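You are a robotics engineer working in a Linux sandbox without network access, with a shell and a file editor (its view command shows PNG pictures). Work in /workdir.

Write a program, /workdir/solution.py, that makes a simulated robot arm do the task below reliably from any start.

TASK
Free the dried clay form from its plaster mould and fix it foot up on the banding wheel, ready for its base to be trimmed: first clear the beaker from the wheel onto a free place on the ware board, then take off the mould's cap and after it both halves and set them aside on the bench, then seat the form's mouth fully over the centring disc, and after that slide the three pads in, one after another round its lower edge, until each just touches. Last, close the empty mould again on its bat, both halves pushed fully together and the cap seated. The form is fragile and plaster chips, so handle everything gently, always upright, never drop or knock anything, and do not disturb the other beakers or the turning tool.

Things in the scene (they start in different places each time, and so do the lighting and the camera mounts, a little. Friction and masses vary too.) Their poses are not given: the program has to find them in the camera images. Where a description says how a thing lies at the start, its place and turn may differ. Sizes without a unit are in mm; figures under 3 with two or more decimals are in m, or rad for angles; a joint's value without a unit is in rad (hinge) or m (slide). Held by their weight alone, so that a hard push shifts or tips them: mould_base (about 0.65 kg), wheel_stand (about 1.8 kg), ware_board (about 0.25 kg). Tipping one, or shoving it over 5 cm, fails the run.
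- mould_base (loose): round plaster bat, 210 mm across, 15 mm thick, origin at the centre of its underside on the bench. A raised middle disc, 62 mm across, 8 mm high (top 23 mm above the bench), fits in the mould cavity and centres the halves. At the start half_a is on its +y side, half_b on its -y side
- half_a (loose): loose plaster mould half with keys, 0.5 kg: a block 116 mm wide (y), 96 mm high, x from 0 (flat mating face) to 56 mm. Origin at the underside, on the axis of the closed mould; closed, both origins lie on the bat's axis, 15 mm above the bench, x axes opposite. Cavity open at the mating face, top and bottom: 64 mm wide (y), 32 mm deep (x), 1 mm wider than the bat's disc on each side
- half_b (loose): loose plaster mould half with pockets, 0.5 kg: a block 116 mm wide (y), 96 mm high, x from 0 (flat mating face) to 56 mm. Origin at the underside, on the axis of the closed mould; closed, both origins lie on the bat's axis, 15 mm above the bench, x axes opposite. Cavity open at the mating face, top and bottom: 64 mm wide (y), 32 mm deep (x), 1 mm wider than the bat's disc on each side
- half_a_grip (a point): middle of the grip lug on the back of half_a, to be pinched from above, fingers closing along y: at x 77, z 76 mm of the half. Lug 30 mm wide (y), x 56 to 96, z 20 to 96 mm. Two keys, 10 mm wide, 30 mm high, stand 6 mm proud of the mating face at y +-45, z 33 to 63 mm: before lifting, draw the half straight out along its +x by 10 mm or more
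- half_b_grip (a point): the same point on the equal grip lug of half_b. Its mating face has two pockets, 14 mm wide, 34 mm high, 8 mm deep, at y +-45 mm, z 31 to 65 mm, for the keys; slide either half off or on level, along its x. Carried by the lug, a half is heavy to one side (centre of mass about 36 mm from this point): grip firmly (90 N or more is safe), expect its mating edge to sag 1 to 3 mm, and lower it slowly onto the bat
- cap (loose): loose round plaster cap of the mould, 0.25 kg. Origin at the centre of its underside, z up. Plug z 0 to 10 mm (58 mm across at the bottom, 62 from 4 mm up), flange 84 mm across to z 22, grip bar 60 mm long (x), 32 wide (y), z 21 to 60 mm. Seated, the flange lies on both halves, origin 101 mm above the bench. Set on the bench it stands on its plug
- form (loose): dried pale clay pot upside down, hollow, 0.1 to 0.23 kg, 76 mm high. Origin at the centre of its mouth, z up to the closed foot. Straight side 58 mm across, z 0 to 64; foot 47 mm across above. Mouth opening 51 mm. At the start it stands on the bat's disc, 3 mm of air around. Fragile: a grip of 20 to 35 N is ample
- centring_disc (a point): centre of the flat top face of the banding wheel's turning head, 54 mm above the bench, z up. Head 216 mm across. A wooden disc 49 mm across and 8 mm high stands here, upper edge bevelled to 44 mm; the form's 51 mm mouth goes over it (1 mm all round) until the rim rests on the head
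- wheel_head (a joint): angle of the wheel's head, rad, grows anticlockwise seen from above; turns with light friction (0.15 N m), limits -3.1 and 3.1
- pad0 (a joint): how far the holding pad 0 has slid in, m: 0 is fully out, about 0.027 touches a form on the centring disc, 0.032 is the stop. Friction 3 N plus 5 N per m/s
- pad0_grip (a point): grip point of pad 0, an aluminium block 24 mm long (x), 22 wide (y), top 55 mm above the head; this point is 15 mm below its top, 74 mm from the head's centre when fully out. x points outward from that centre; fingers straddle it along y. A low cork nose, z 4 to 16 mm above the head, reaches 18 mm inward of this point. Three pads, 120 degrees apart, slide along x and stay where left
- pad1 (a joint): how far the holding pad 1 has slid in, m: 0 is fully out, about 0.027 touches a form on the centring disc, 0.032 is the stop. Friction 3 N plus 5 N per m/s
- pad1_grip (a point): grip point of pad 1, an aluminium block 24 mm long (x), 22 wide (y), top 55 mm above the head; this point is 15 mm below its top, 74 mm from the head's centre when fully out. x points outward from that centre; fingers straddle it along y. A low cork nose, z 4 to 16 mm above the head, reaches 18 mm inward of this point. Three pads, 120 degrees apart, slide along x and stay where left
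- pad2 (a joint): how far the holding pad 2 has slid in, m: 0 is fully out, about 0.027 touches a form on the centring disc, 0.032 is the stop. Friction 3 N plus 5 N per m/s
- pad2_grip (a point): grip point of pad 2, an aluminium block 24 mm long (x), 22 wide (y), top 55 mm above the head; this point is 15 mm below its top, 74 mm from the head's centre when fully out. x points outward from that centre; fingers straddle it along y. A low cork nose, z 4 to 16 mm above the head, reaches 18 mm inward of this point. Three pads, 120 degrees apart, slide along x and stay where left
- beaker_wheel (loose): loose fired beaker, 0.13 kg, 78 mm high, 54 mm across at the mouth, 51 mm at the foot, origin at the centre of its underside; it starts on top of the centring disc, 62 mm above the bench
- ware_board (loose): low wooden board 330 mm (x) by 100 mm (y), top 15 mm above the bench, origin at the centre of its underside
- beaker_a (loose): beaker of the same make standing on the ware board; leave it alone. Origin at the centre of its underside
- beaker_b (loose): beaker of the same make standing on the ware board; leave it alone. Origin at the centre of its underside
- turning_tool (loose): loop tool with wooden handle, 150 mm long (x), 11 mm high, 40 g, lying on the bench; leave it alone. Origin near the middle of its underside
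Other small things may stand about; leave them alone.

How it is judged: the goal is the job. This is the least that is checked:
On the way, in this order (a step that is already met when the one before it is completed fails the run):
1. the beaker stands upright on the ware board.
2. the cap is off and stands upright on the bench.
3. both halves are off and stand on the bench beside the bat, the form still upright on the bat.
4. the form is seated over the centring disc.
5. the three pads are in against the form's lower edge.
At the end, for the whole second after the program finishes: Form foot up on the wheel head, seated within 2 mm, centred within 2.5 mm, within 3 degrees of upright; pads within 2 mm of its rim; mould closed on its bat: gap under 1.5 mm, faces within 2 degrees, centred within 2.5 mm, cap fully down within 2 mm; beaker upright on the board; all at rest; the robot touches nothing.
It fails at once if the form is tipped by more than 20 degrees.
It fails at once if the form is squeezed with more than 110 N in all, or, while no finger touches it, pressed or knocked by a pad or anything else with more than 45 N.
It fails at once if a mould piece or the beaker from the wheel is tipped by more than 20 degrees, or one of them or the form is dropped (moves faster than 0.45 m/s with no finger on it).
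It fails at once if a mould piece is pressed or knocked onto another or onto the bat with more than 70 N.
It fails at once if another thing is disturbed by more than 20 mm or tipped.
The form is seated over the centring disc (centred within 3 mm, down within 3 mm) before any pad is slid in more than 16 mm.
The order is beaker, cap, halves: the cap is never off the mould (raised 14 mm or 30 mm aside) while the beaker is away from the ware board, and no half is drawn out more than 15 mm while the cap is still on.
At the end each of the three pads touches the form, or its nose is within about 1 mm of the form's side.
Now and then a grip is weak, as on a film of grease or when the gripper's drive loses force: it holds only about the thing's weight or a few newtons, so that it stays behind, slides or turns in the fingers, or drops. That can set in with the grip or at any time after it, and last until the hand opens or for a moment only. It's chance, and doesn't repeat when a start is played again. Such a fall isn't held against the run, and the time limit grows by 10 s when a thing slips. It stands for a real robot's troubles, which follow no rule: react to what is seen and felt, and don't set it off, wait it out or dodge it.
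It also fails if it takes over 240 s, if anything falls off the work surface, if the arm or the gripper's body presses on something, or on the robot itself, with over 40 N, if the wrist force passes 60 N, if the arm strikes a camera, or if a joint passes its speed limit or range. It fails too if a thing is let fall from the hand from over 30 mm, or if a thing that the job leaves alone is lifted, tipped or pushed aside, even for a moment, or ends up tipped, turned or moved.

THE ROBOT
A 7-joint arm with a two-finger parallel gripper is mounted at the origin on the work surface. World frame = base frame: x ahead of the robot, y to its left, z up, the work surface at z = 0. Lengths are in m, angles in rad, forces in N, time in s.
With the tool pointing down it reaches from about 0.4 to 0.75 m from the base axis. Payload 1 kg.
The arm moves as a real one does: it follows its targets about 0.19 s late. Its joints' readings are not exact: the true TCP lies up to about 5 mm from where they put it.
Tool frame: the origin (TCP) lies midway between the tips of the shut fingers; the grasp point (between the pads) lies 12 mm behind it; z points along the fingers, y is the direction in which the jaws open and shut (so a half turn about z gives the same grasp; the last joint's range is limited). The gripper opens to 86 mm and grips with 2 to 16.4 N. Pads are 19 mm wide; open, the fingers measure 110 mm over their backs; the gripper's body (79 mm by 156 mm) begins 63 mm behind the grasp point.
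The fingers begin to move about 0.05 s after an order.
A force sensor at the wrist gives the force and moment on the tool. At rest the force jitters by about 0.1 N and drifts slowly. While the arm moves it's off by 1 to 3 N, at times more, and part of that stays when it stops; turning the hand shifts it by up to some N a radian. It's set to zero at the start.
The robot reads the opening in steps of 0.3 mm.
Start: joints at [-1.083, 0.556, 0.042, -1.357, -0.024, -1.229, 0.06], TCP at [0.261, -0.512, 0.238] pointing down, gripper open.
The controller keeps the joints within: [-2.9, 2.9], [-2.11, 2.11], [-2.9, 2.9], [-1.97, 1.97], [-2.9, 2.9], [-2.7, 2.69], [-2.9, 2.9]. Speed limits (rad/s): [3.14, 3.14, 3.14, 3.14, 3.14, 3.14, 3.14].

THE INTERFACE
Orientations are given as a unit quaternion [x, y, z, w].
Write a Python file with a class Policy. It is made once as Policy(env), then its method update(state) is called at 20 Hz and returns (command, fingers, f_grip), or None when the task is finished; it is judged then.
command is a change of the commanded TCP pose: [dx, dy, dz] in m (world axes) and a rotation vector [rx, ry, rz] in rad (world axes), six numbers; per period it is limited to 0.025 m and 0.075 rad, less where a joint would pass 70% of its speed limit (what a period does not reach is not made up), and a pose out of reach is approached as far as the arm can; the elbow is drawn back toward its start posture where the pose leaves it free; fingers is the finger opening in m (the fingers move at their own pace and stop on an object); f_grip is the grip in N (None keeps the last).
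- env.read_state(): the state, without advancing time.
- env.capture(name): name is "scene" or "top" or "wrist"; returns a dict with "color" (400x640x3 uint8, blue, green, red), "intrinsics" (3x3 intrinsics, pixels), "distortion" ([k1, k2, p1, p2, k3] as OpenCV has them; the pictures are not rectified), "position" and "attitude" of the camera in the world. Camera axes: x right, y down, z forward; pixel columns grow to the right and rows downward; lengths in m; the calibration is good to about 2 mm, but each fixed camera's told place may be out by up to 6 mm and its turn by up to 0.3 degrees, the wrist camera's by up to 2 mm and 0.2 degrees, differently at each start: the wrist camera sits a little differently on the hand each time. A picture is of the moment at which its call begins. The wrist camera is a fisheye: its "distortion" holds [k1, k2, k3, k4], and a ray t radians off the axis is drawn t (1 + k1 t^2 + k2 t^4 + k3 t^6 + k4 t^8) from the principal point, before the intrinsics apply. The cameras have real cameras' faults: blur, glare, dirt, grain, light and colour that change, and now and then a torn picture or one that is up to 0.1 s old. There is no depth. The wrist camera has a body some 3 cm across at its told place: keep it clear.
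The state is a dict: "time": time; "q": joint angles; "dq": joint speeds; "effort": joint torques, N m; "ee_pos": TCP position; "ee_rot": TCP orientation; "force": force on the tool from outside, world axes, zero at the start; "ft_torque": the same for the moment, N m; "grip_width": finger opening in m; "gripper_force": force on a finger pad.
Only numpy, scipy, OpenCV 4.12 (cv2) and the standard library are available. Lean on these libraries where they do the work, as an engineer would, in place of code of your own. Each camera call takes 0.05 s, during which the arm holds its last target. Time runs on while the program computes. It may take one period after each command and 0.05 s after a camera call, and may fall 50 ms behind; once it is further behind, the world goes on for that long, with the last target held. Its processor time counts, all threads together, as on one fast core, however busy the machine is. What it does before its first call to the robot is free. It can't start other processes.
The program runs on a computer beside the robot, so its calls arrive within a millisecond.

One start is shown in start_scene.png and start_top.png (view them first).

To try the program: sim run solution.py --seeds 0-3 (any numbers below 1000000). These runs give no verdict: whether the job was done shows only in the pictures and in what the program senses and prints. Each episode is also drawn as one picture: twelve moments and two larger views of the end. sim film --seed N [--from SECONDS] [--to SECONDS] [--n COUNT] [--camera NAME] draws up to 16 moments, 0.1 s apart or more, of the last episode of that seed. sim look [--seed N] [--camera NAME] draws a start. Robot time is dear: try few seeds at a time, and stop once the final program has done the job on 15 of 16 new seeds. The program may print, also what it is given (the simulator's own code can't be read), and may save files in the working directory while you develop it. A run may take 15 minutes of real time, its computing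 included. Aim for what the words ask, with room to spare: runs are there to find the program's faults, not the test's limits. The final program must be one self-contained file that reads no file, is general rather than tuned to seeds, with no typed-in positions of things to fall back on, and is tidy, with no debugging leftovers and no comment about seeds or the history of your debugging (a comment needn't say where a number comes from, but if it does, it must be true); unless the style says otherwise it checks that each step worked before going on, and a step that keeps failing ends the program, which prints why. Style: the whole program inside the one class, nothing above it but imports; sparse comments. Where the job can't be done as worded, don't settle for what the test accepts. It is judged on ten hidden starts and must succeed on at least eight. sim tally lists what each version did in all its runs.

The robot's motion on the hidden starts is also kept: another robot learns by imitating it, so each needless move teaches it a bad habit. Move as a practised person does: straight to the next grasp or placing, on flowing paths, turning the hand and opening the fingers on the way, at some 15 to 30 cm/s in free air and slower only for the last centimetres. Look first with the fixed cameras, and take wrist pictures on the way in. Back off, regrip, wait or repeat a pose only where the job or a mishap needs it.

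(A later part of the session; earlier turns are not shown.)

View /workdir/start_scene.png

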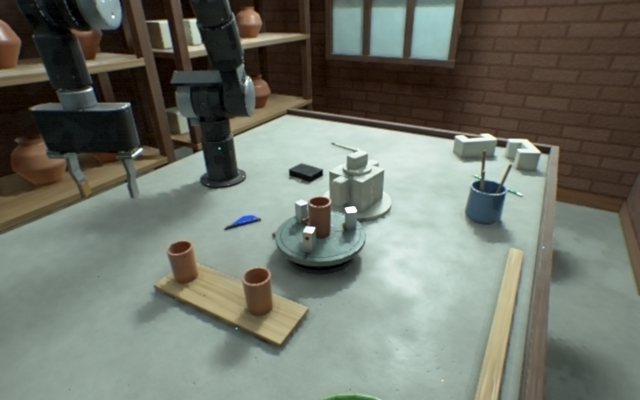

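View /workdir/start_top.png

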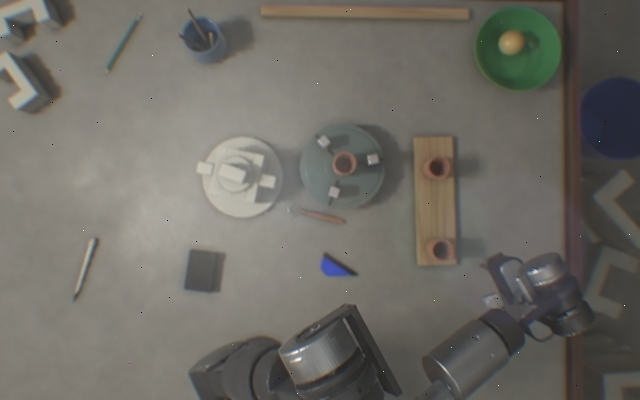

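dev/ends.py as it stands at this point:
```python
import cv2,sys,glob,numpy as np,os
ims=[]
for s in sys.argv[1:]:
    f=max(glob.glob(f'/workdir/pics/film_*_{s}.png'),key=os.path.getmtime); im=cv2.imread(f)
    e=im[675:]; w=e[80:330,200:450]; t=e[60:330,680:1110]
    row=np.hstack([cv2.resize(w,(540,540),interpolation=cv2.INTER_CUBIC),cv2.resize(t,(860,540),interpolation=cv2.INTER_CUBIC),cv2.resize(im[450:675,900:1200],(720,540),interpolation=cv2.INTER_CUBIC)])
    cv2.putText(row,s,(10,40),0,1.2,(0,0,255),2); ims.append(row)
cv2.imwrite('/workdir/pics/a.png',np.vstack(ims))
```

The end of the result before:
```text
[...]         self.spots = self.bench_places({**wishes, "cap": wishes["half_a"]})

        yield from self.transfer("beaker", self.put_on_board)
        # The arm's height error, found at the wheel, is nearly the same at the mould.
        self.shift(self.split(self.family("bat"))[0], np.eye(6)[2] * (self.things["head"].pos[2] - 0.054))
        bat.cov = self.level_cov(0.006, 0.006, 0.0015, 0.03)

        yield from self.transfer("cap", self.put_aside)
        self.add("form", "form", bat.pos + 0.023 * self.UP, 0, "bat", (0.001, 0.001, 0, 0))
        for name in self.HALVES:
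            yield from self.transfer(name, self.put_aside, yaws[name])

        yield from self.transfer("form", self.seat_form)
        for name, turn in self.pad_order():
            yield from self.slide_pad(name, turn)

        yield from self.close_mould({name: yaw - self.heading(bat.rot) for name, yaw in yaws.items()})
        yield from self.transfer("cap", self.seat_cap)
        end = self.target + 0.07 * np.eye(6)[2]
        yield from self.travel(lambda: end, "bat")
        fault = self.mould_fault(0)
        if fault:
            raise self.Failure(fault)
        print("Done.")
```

```bash
cd /workdir && sim run solution.py --seeds 404-407 | grep -v "printed:\|drawn" | sed 's/(forces smoothed.*limit)//' && python3 dev/ends.py 404 405 406 407
```

```text
seed 404: ran (66.22 s, 0.87 s of it while the program computed)
  peaks : {'wrist_N': 6.78, 'joint_speed': 0.41}
    Done.
seed 405: ran (65.64 s, 0.64 s of it while the program computed)
  peaks : {'wrist_N': 7.02, 'joint_speed': 0.35}
    Done.
seed 406: ran (65.93 s, 0.88 s of it while the program computed)
  peaks : {'wrist_N': 7.46, 'joint_speed': 0.37}
    Done.
seed 407: ran (65.93 s, 0.68 s of it while the program computed)
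  peaks : {'wrist_N': 6.84, 'joint_speed': 0.39}
    Done.
4 run
```

View /workdir/pics/a.png

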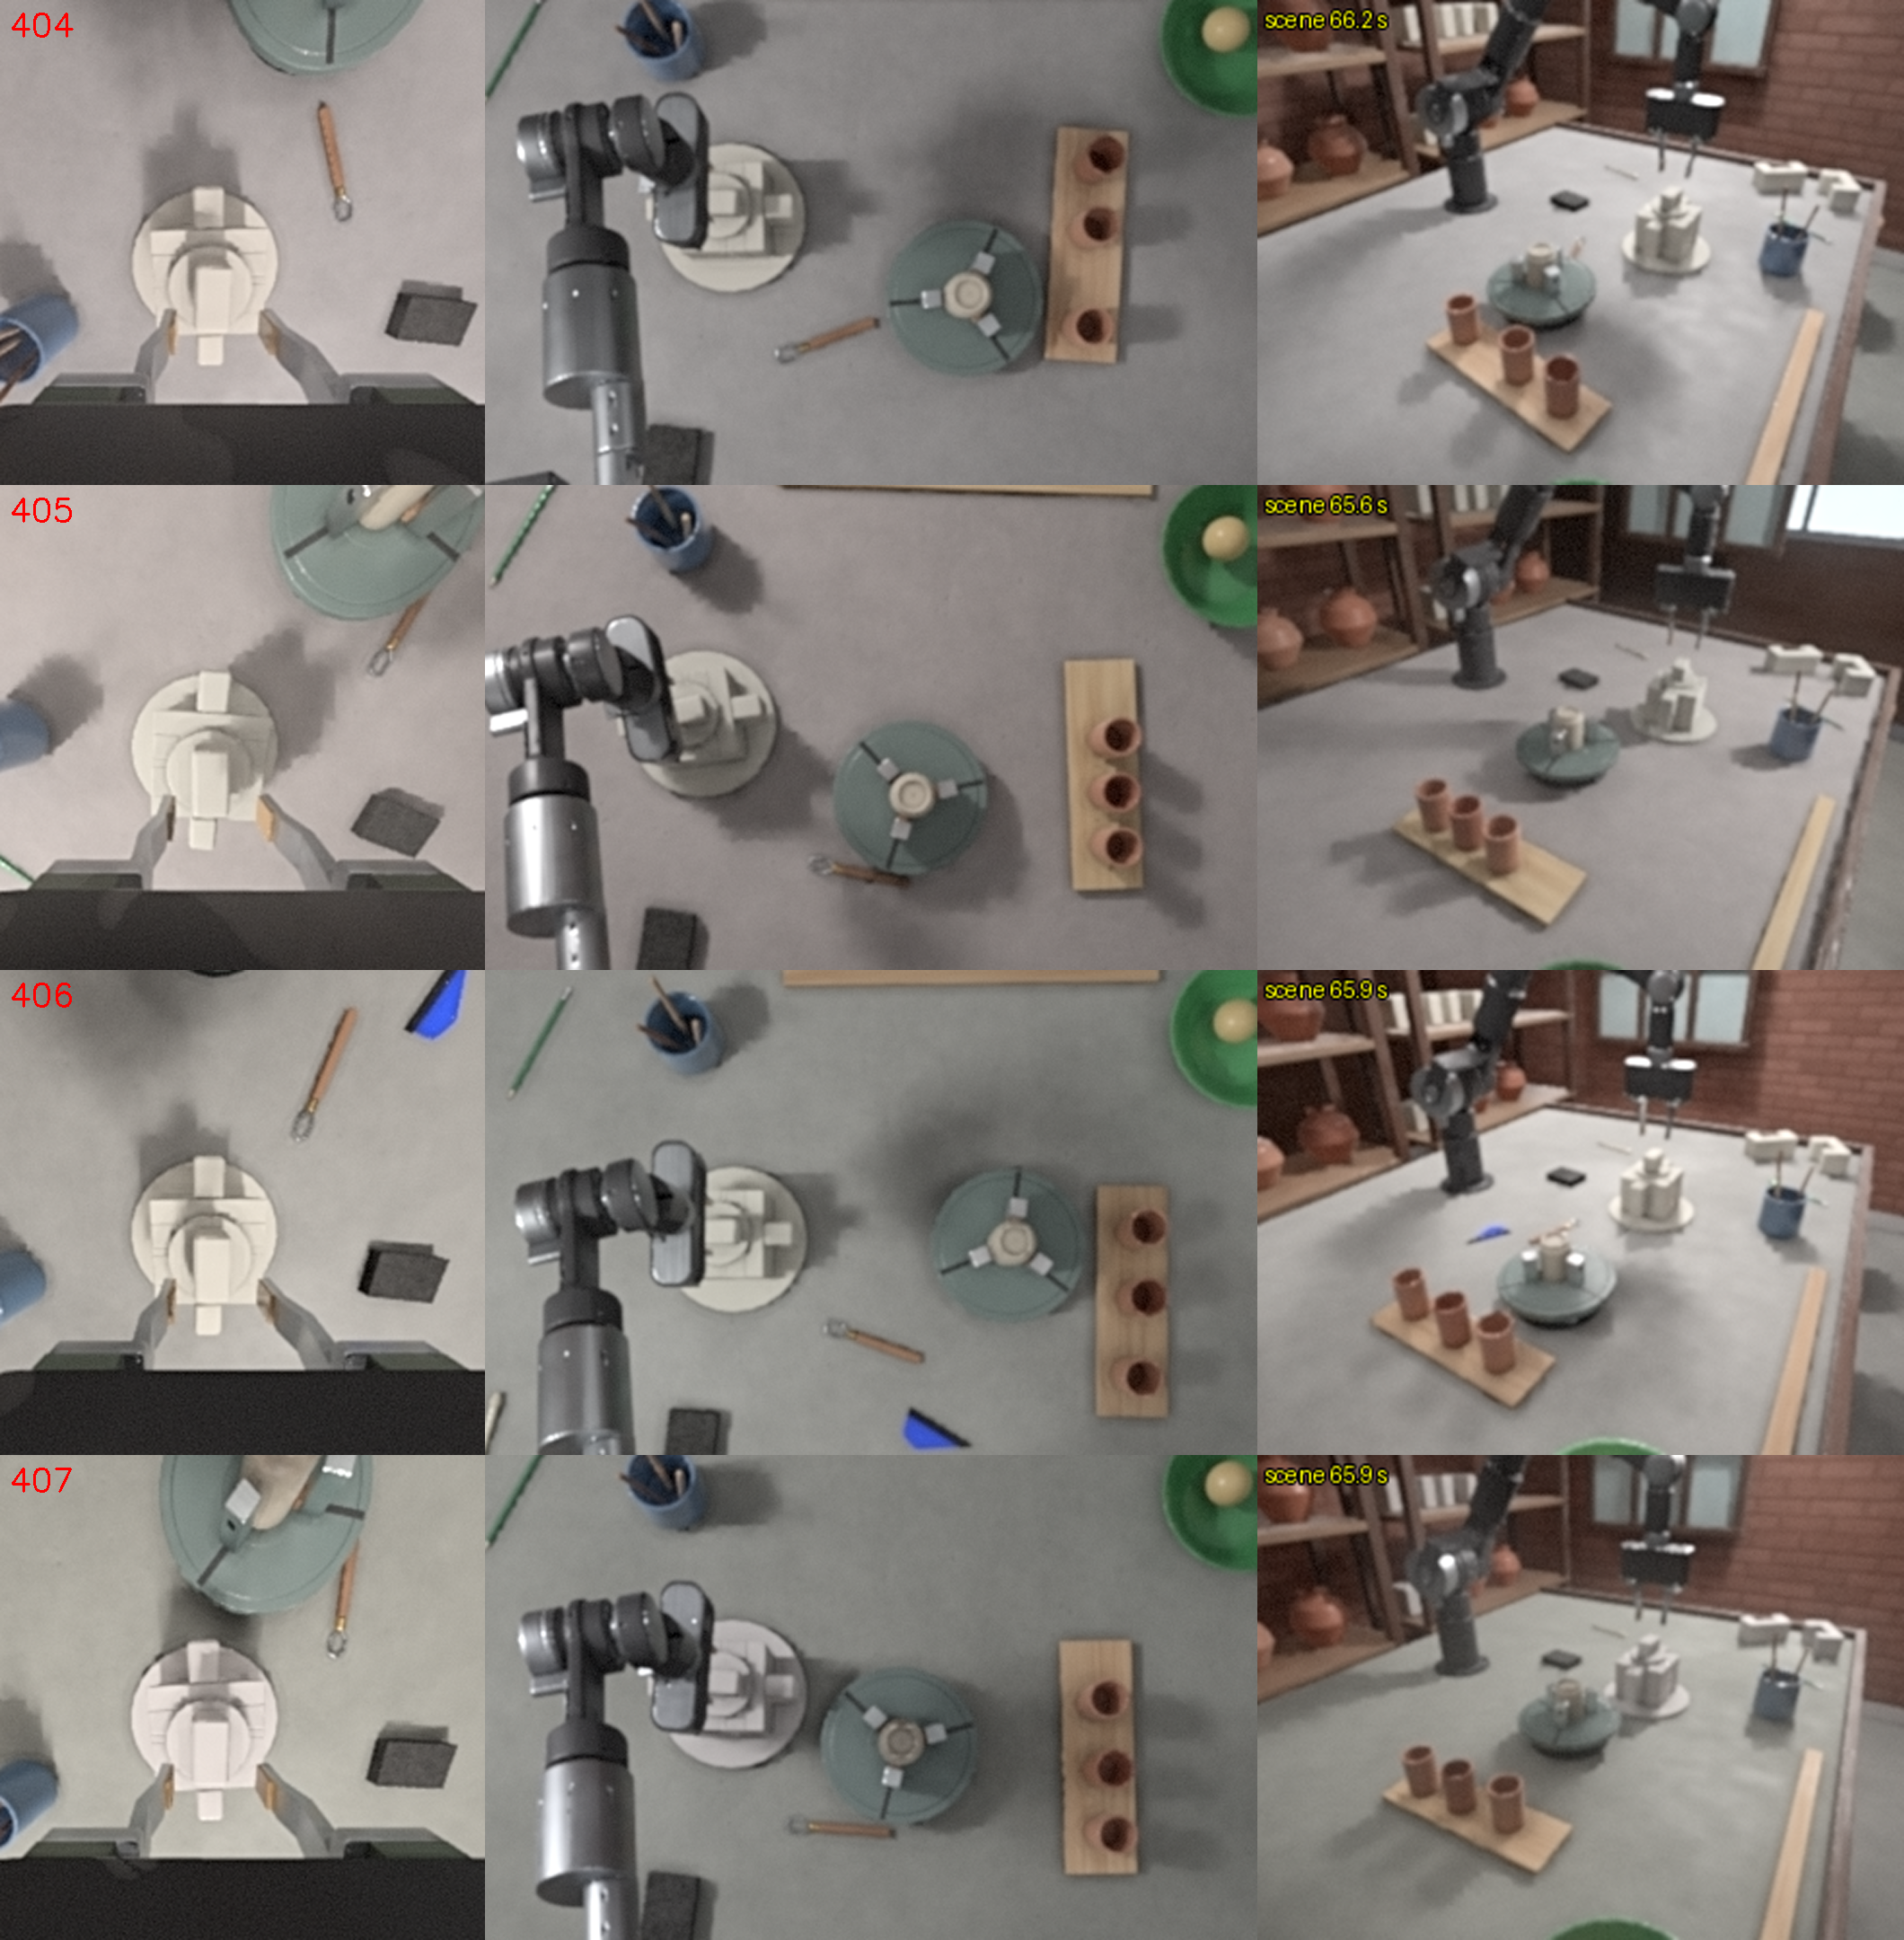

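```bash
cd /workdir && sim run solution.py --seeds 408-411 | grep -v "printed:\|drawn" | sed 's/(forces smoothed.*limit)//' && python3 dev/ends.py 408 409 410 411
```

```text
seed 408: ran (64.47 s, 0.52 s of it while the program computed)
  peaks : {'wrist_N': 7.19, 'joint_speed': 0.38}
    Done.
seed 409: ran (65.03 s, 0.53 s of it while the program computed)
  peaks : {'wrist_N': 7.45, 'joint_speed': 0.34}
    Done.
seed 410: ran (66.26 s, 0.56 s of it while the program computed)
  peaks : {'wrist_N': 7.23, 'joint_speed': 0.42}
    Done.
seed 411: ran (65.34 s, 0.64 s of it while the program computed)
  peaks : {'wrist_N': 7.15, 'joint_speed': 0.33}
    Done.
4 run
```

View /workdir/pics/a.png

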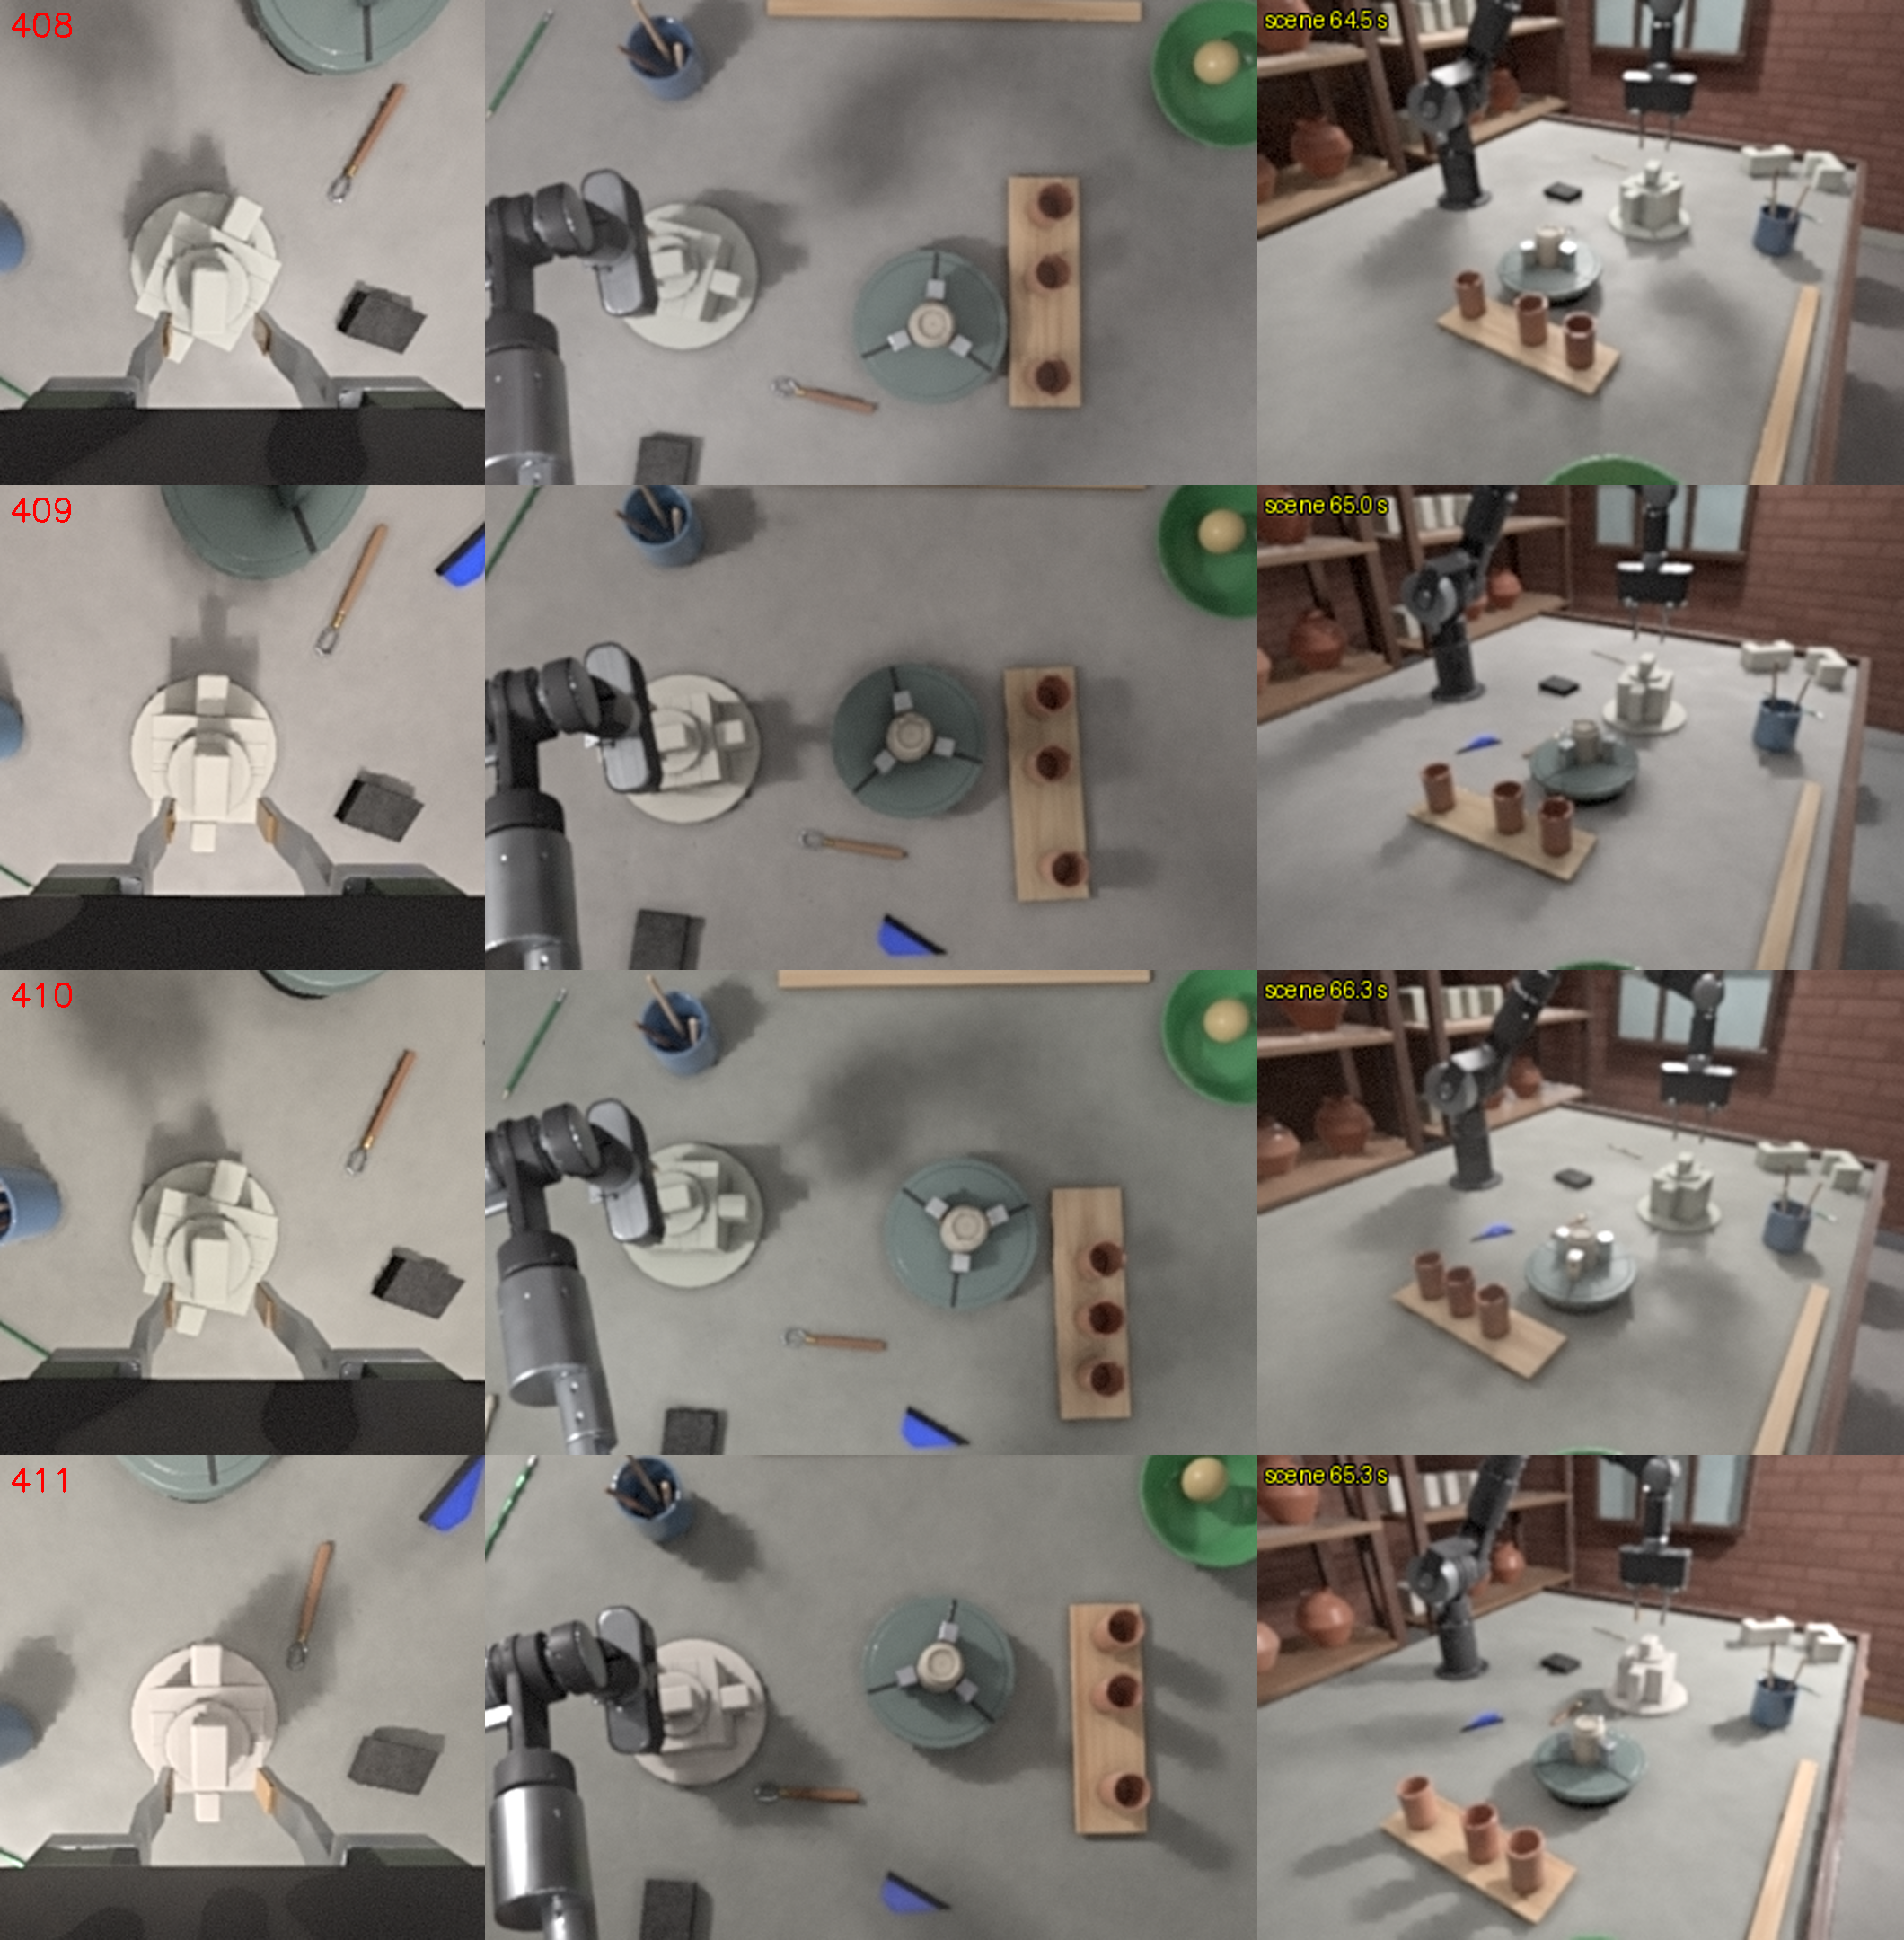

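```bash
cd /workdir && sim run solution.py --seeds 412-415 | grep -v "printed:\|drawn" | sed 's/(forces smoothed.*limit)//' && python3 dev/ends.py 412 413 414 415
```

```text
seed 412: ran (67.34 s, 0.69 s of it while the program computed)
  peaks : {'wrist_N': 8.02, 'joint_speed': 0.41}
    Done.
seed 413: ran (79.84 s, 1.14 s of it while the program computed)
  peaks : {'wrist_N': 7.29, 'joint_speed': 0.36}
    Mishap: the grip on beaker is weak
    Mishap: half_b is slipping
    Done.
seed 414: ran (70.62 s, 0.67 s of it while the program computed)
  peaks : {'wrist_N': 7.82, 'joint_speed': 0.34}
    Mishap: half_b is slipping
    Done.
seed 415: ran (68.21 s, 0.46 s of it while the program computed)
  peaks : {'wrist_N': 6.99, 'joint_speed': 0.36}
    Mishap: pad0 did not come to touch the form
    Done.
4 run
```

View /workdir/pics/a.png

```bash
cd /workdir && sim tally | tail -40; md5sum solution.py
```

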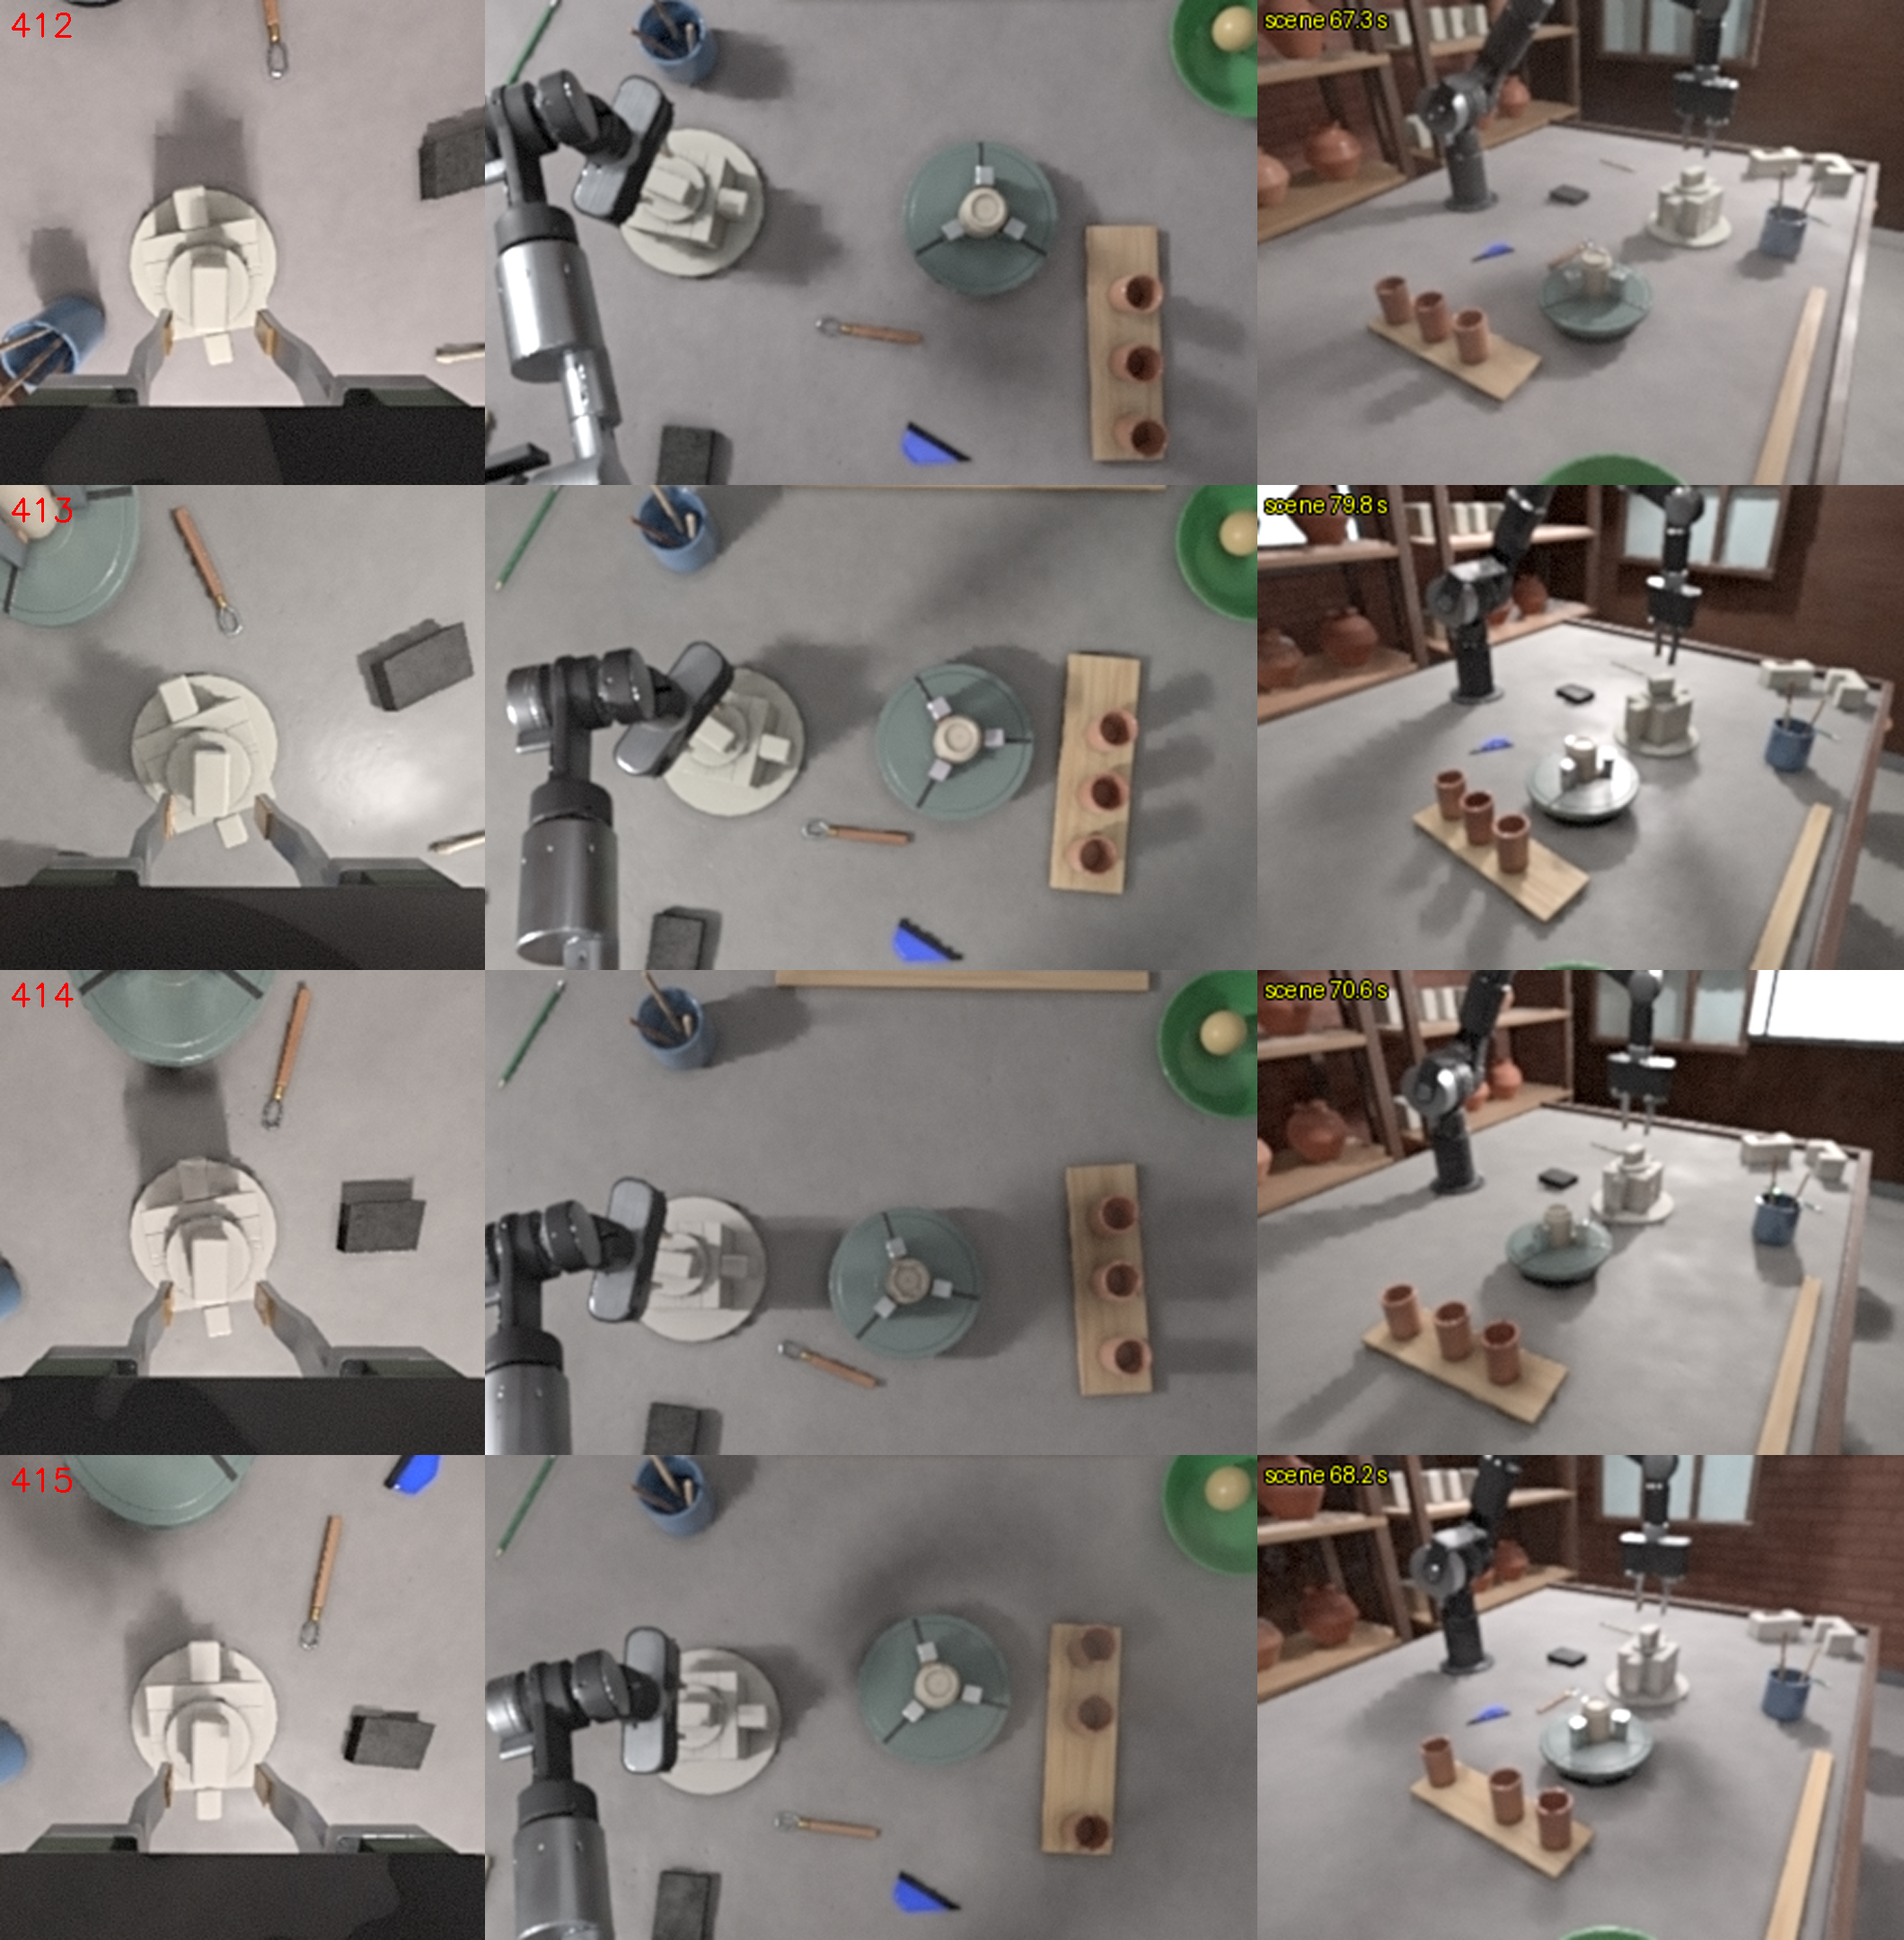

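```text
versions 1-10: 62 runs
version 11, dev/dbg.py: 1 runs, on seeds 14; peak wrist force 2 N, highest fall 87 mm, largest shift of a thing to be left alone 1 mm
version 12, dev/dbg.py: 1 runs, on seeds 14; peak wrist force 4 N, highest fall 76 mm, largest shift of a thing to be left alone 0 mm
version 13, dev/dbg.py: 1 runs, on seeds 14; peak wrist force 11 N, highest fall 62 mm, largest shift of a thing to be left alone 1 mm
version 14, dev/dbg.py: 4 runs, on seeds 11,16-18; peak wrist force 16 N, highest fall 0 mm, largest shift of a thing to be left alone 0 mm
version 15, solution.py: 4 runs, on seeds 100-103; peak wrist force 9 N, highest fall 0 mm, largest shift of a thing to be left alone 0 mm
version 16, dev/dbg.py: 2 runs, on seeds 102-103; peak wrist force 7 N, highest fall 0 mm, largest shift of a thing to be left alone 0 mm
version 17, solution.py: 8 runs, on seeds 200-207; peak wrist force 8 N, highest fall 0 mm, largest shift of a thing to be left alone 0 mm
version 18, dev/dbg.py: 1 runs, on seeds 204; peak wrist force 7 N, highest fall 0 mm, largest shift of a thing to be left alone 0 mm
version 19, dev/dbg.py: 1 runs, on seeds 204; peak wrist force 7 N, highest fall 0 mm, largest shift of a thing to be left alone 0 mm
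version 20, dev/dbg.py: 2 runs, on seeds 324-325; peak wrist force 8 N, highest fall 0 mm, largest shift of a thing to be left alone 0 mm
version 21, solution.py as it stands: 16 runs, on seeds 400-415; peak wrist force 8 N, highest fall 0 mm, largest shift of a thing to be left alone 3 mm
version 22, dev/dbg.py: 1 runs, on seeds 401; peak wrist force 8 N, highest fall 0 mm, largest shift of a thing to be left alone 0 mm
81fc5fcdcd1aa01e6ac09a0c19a7e955  solution.py
```

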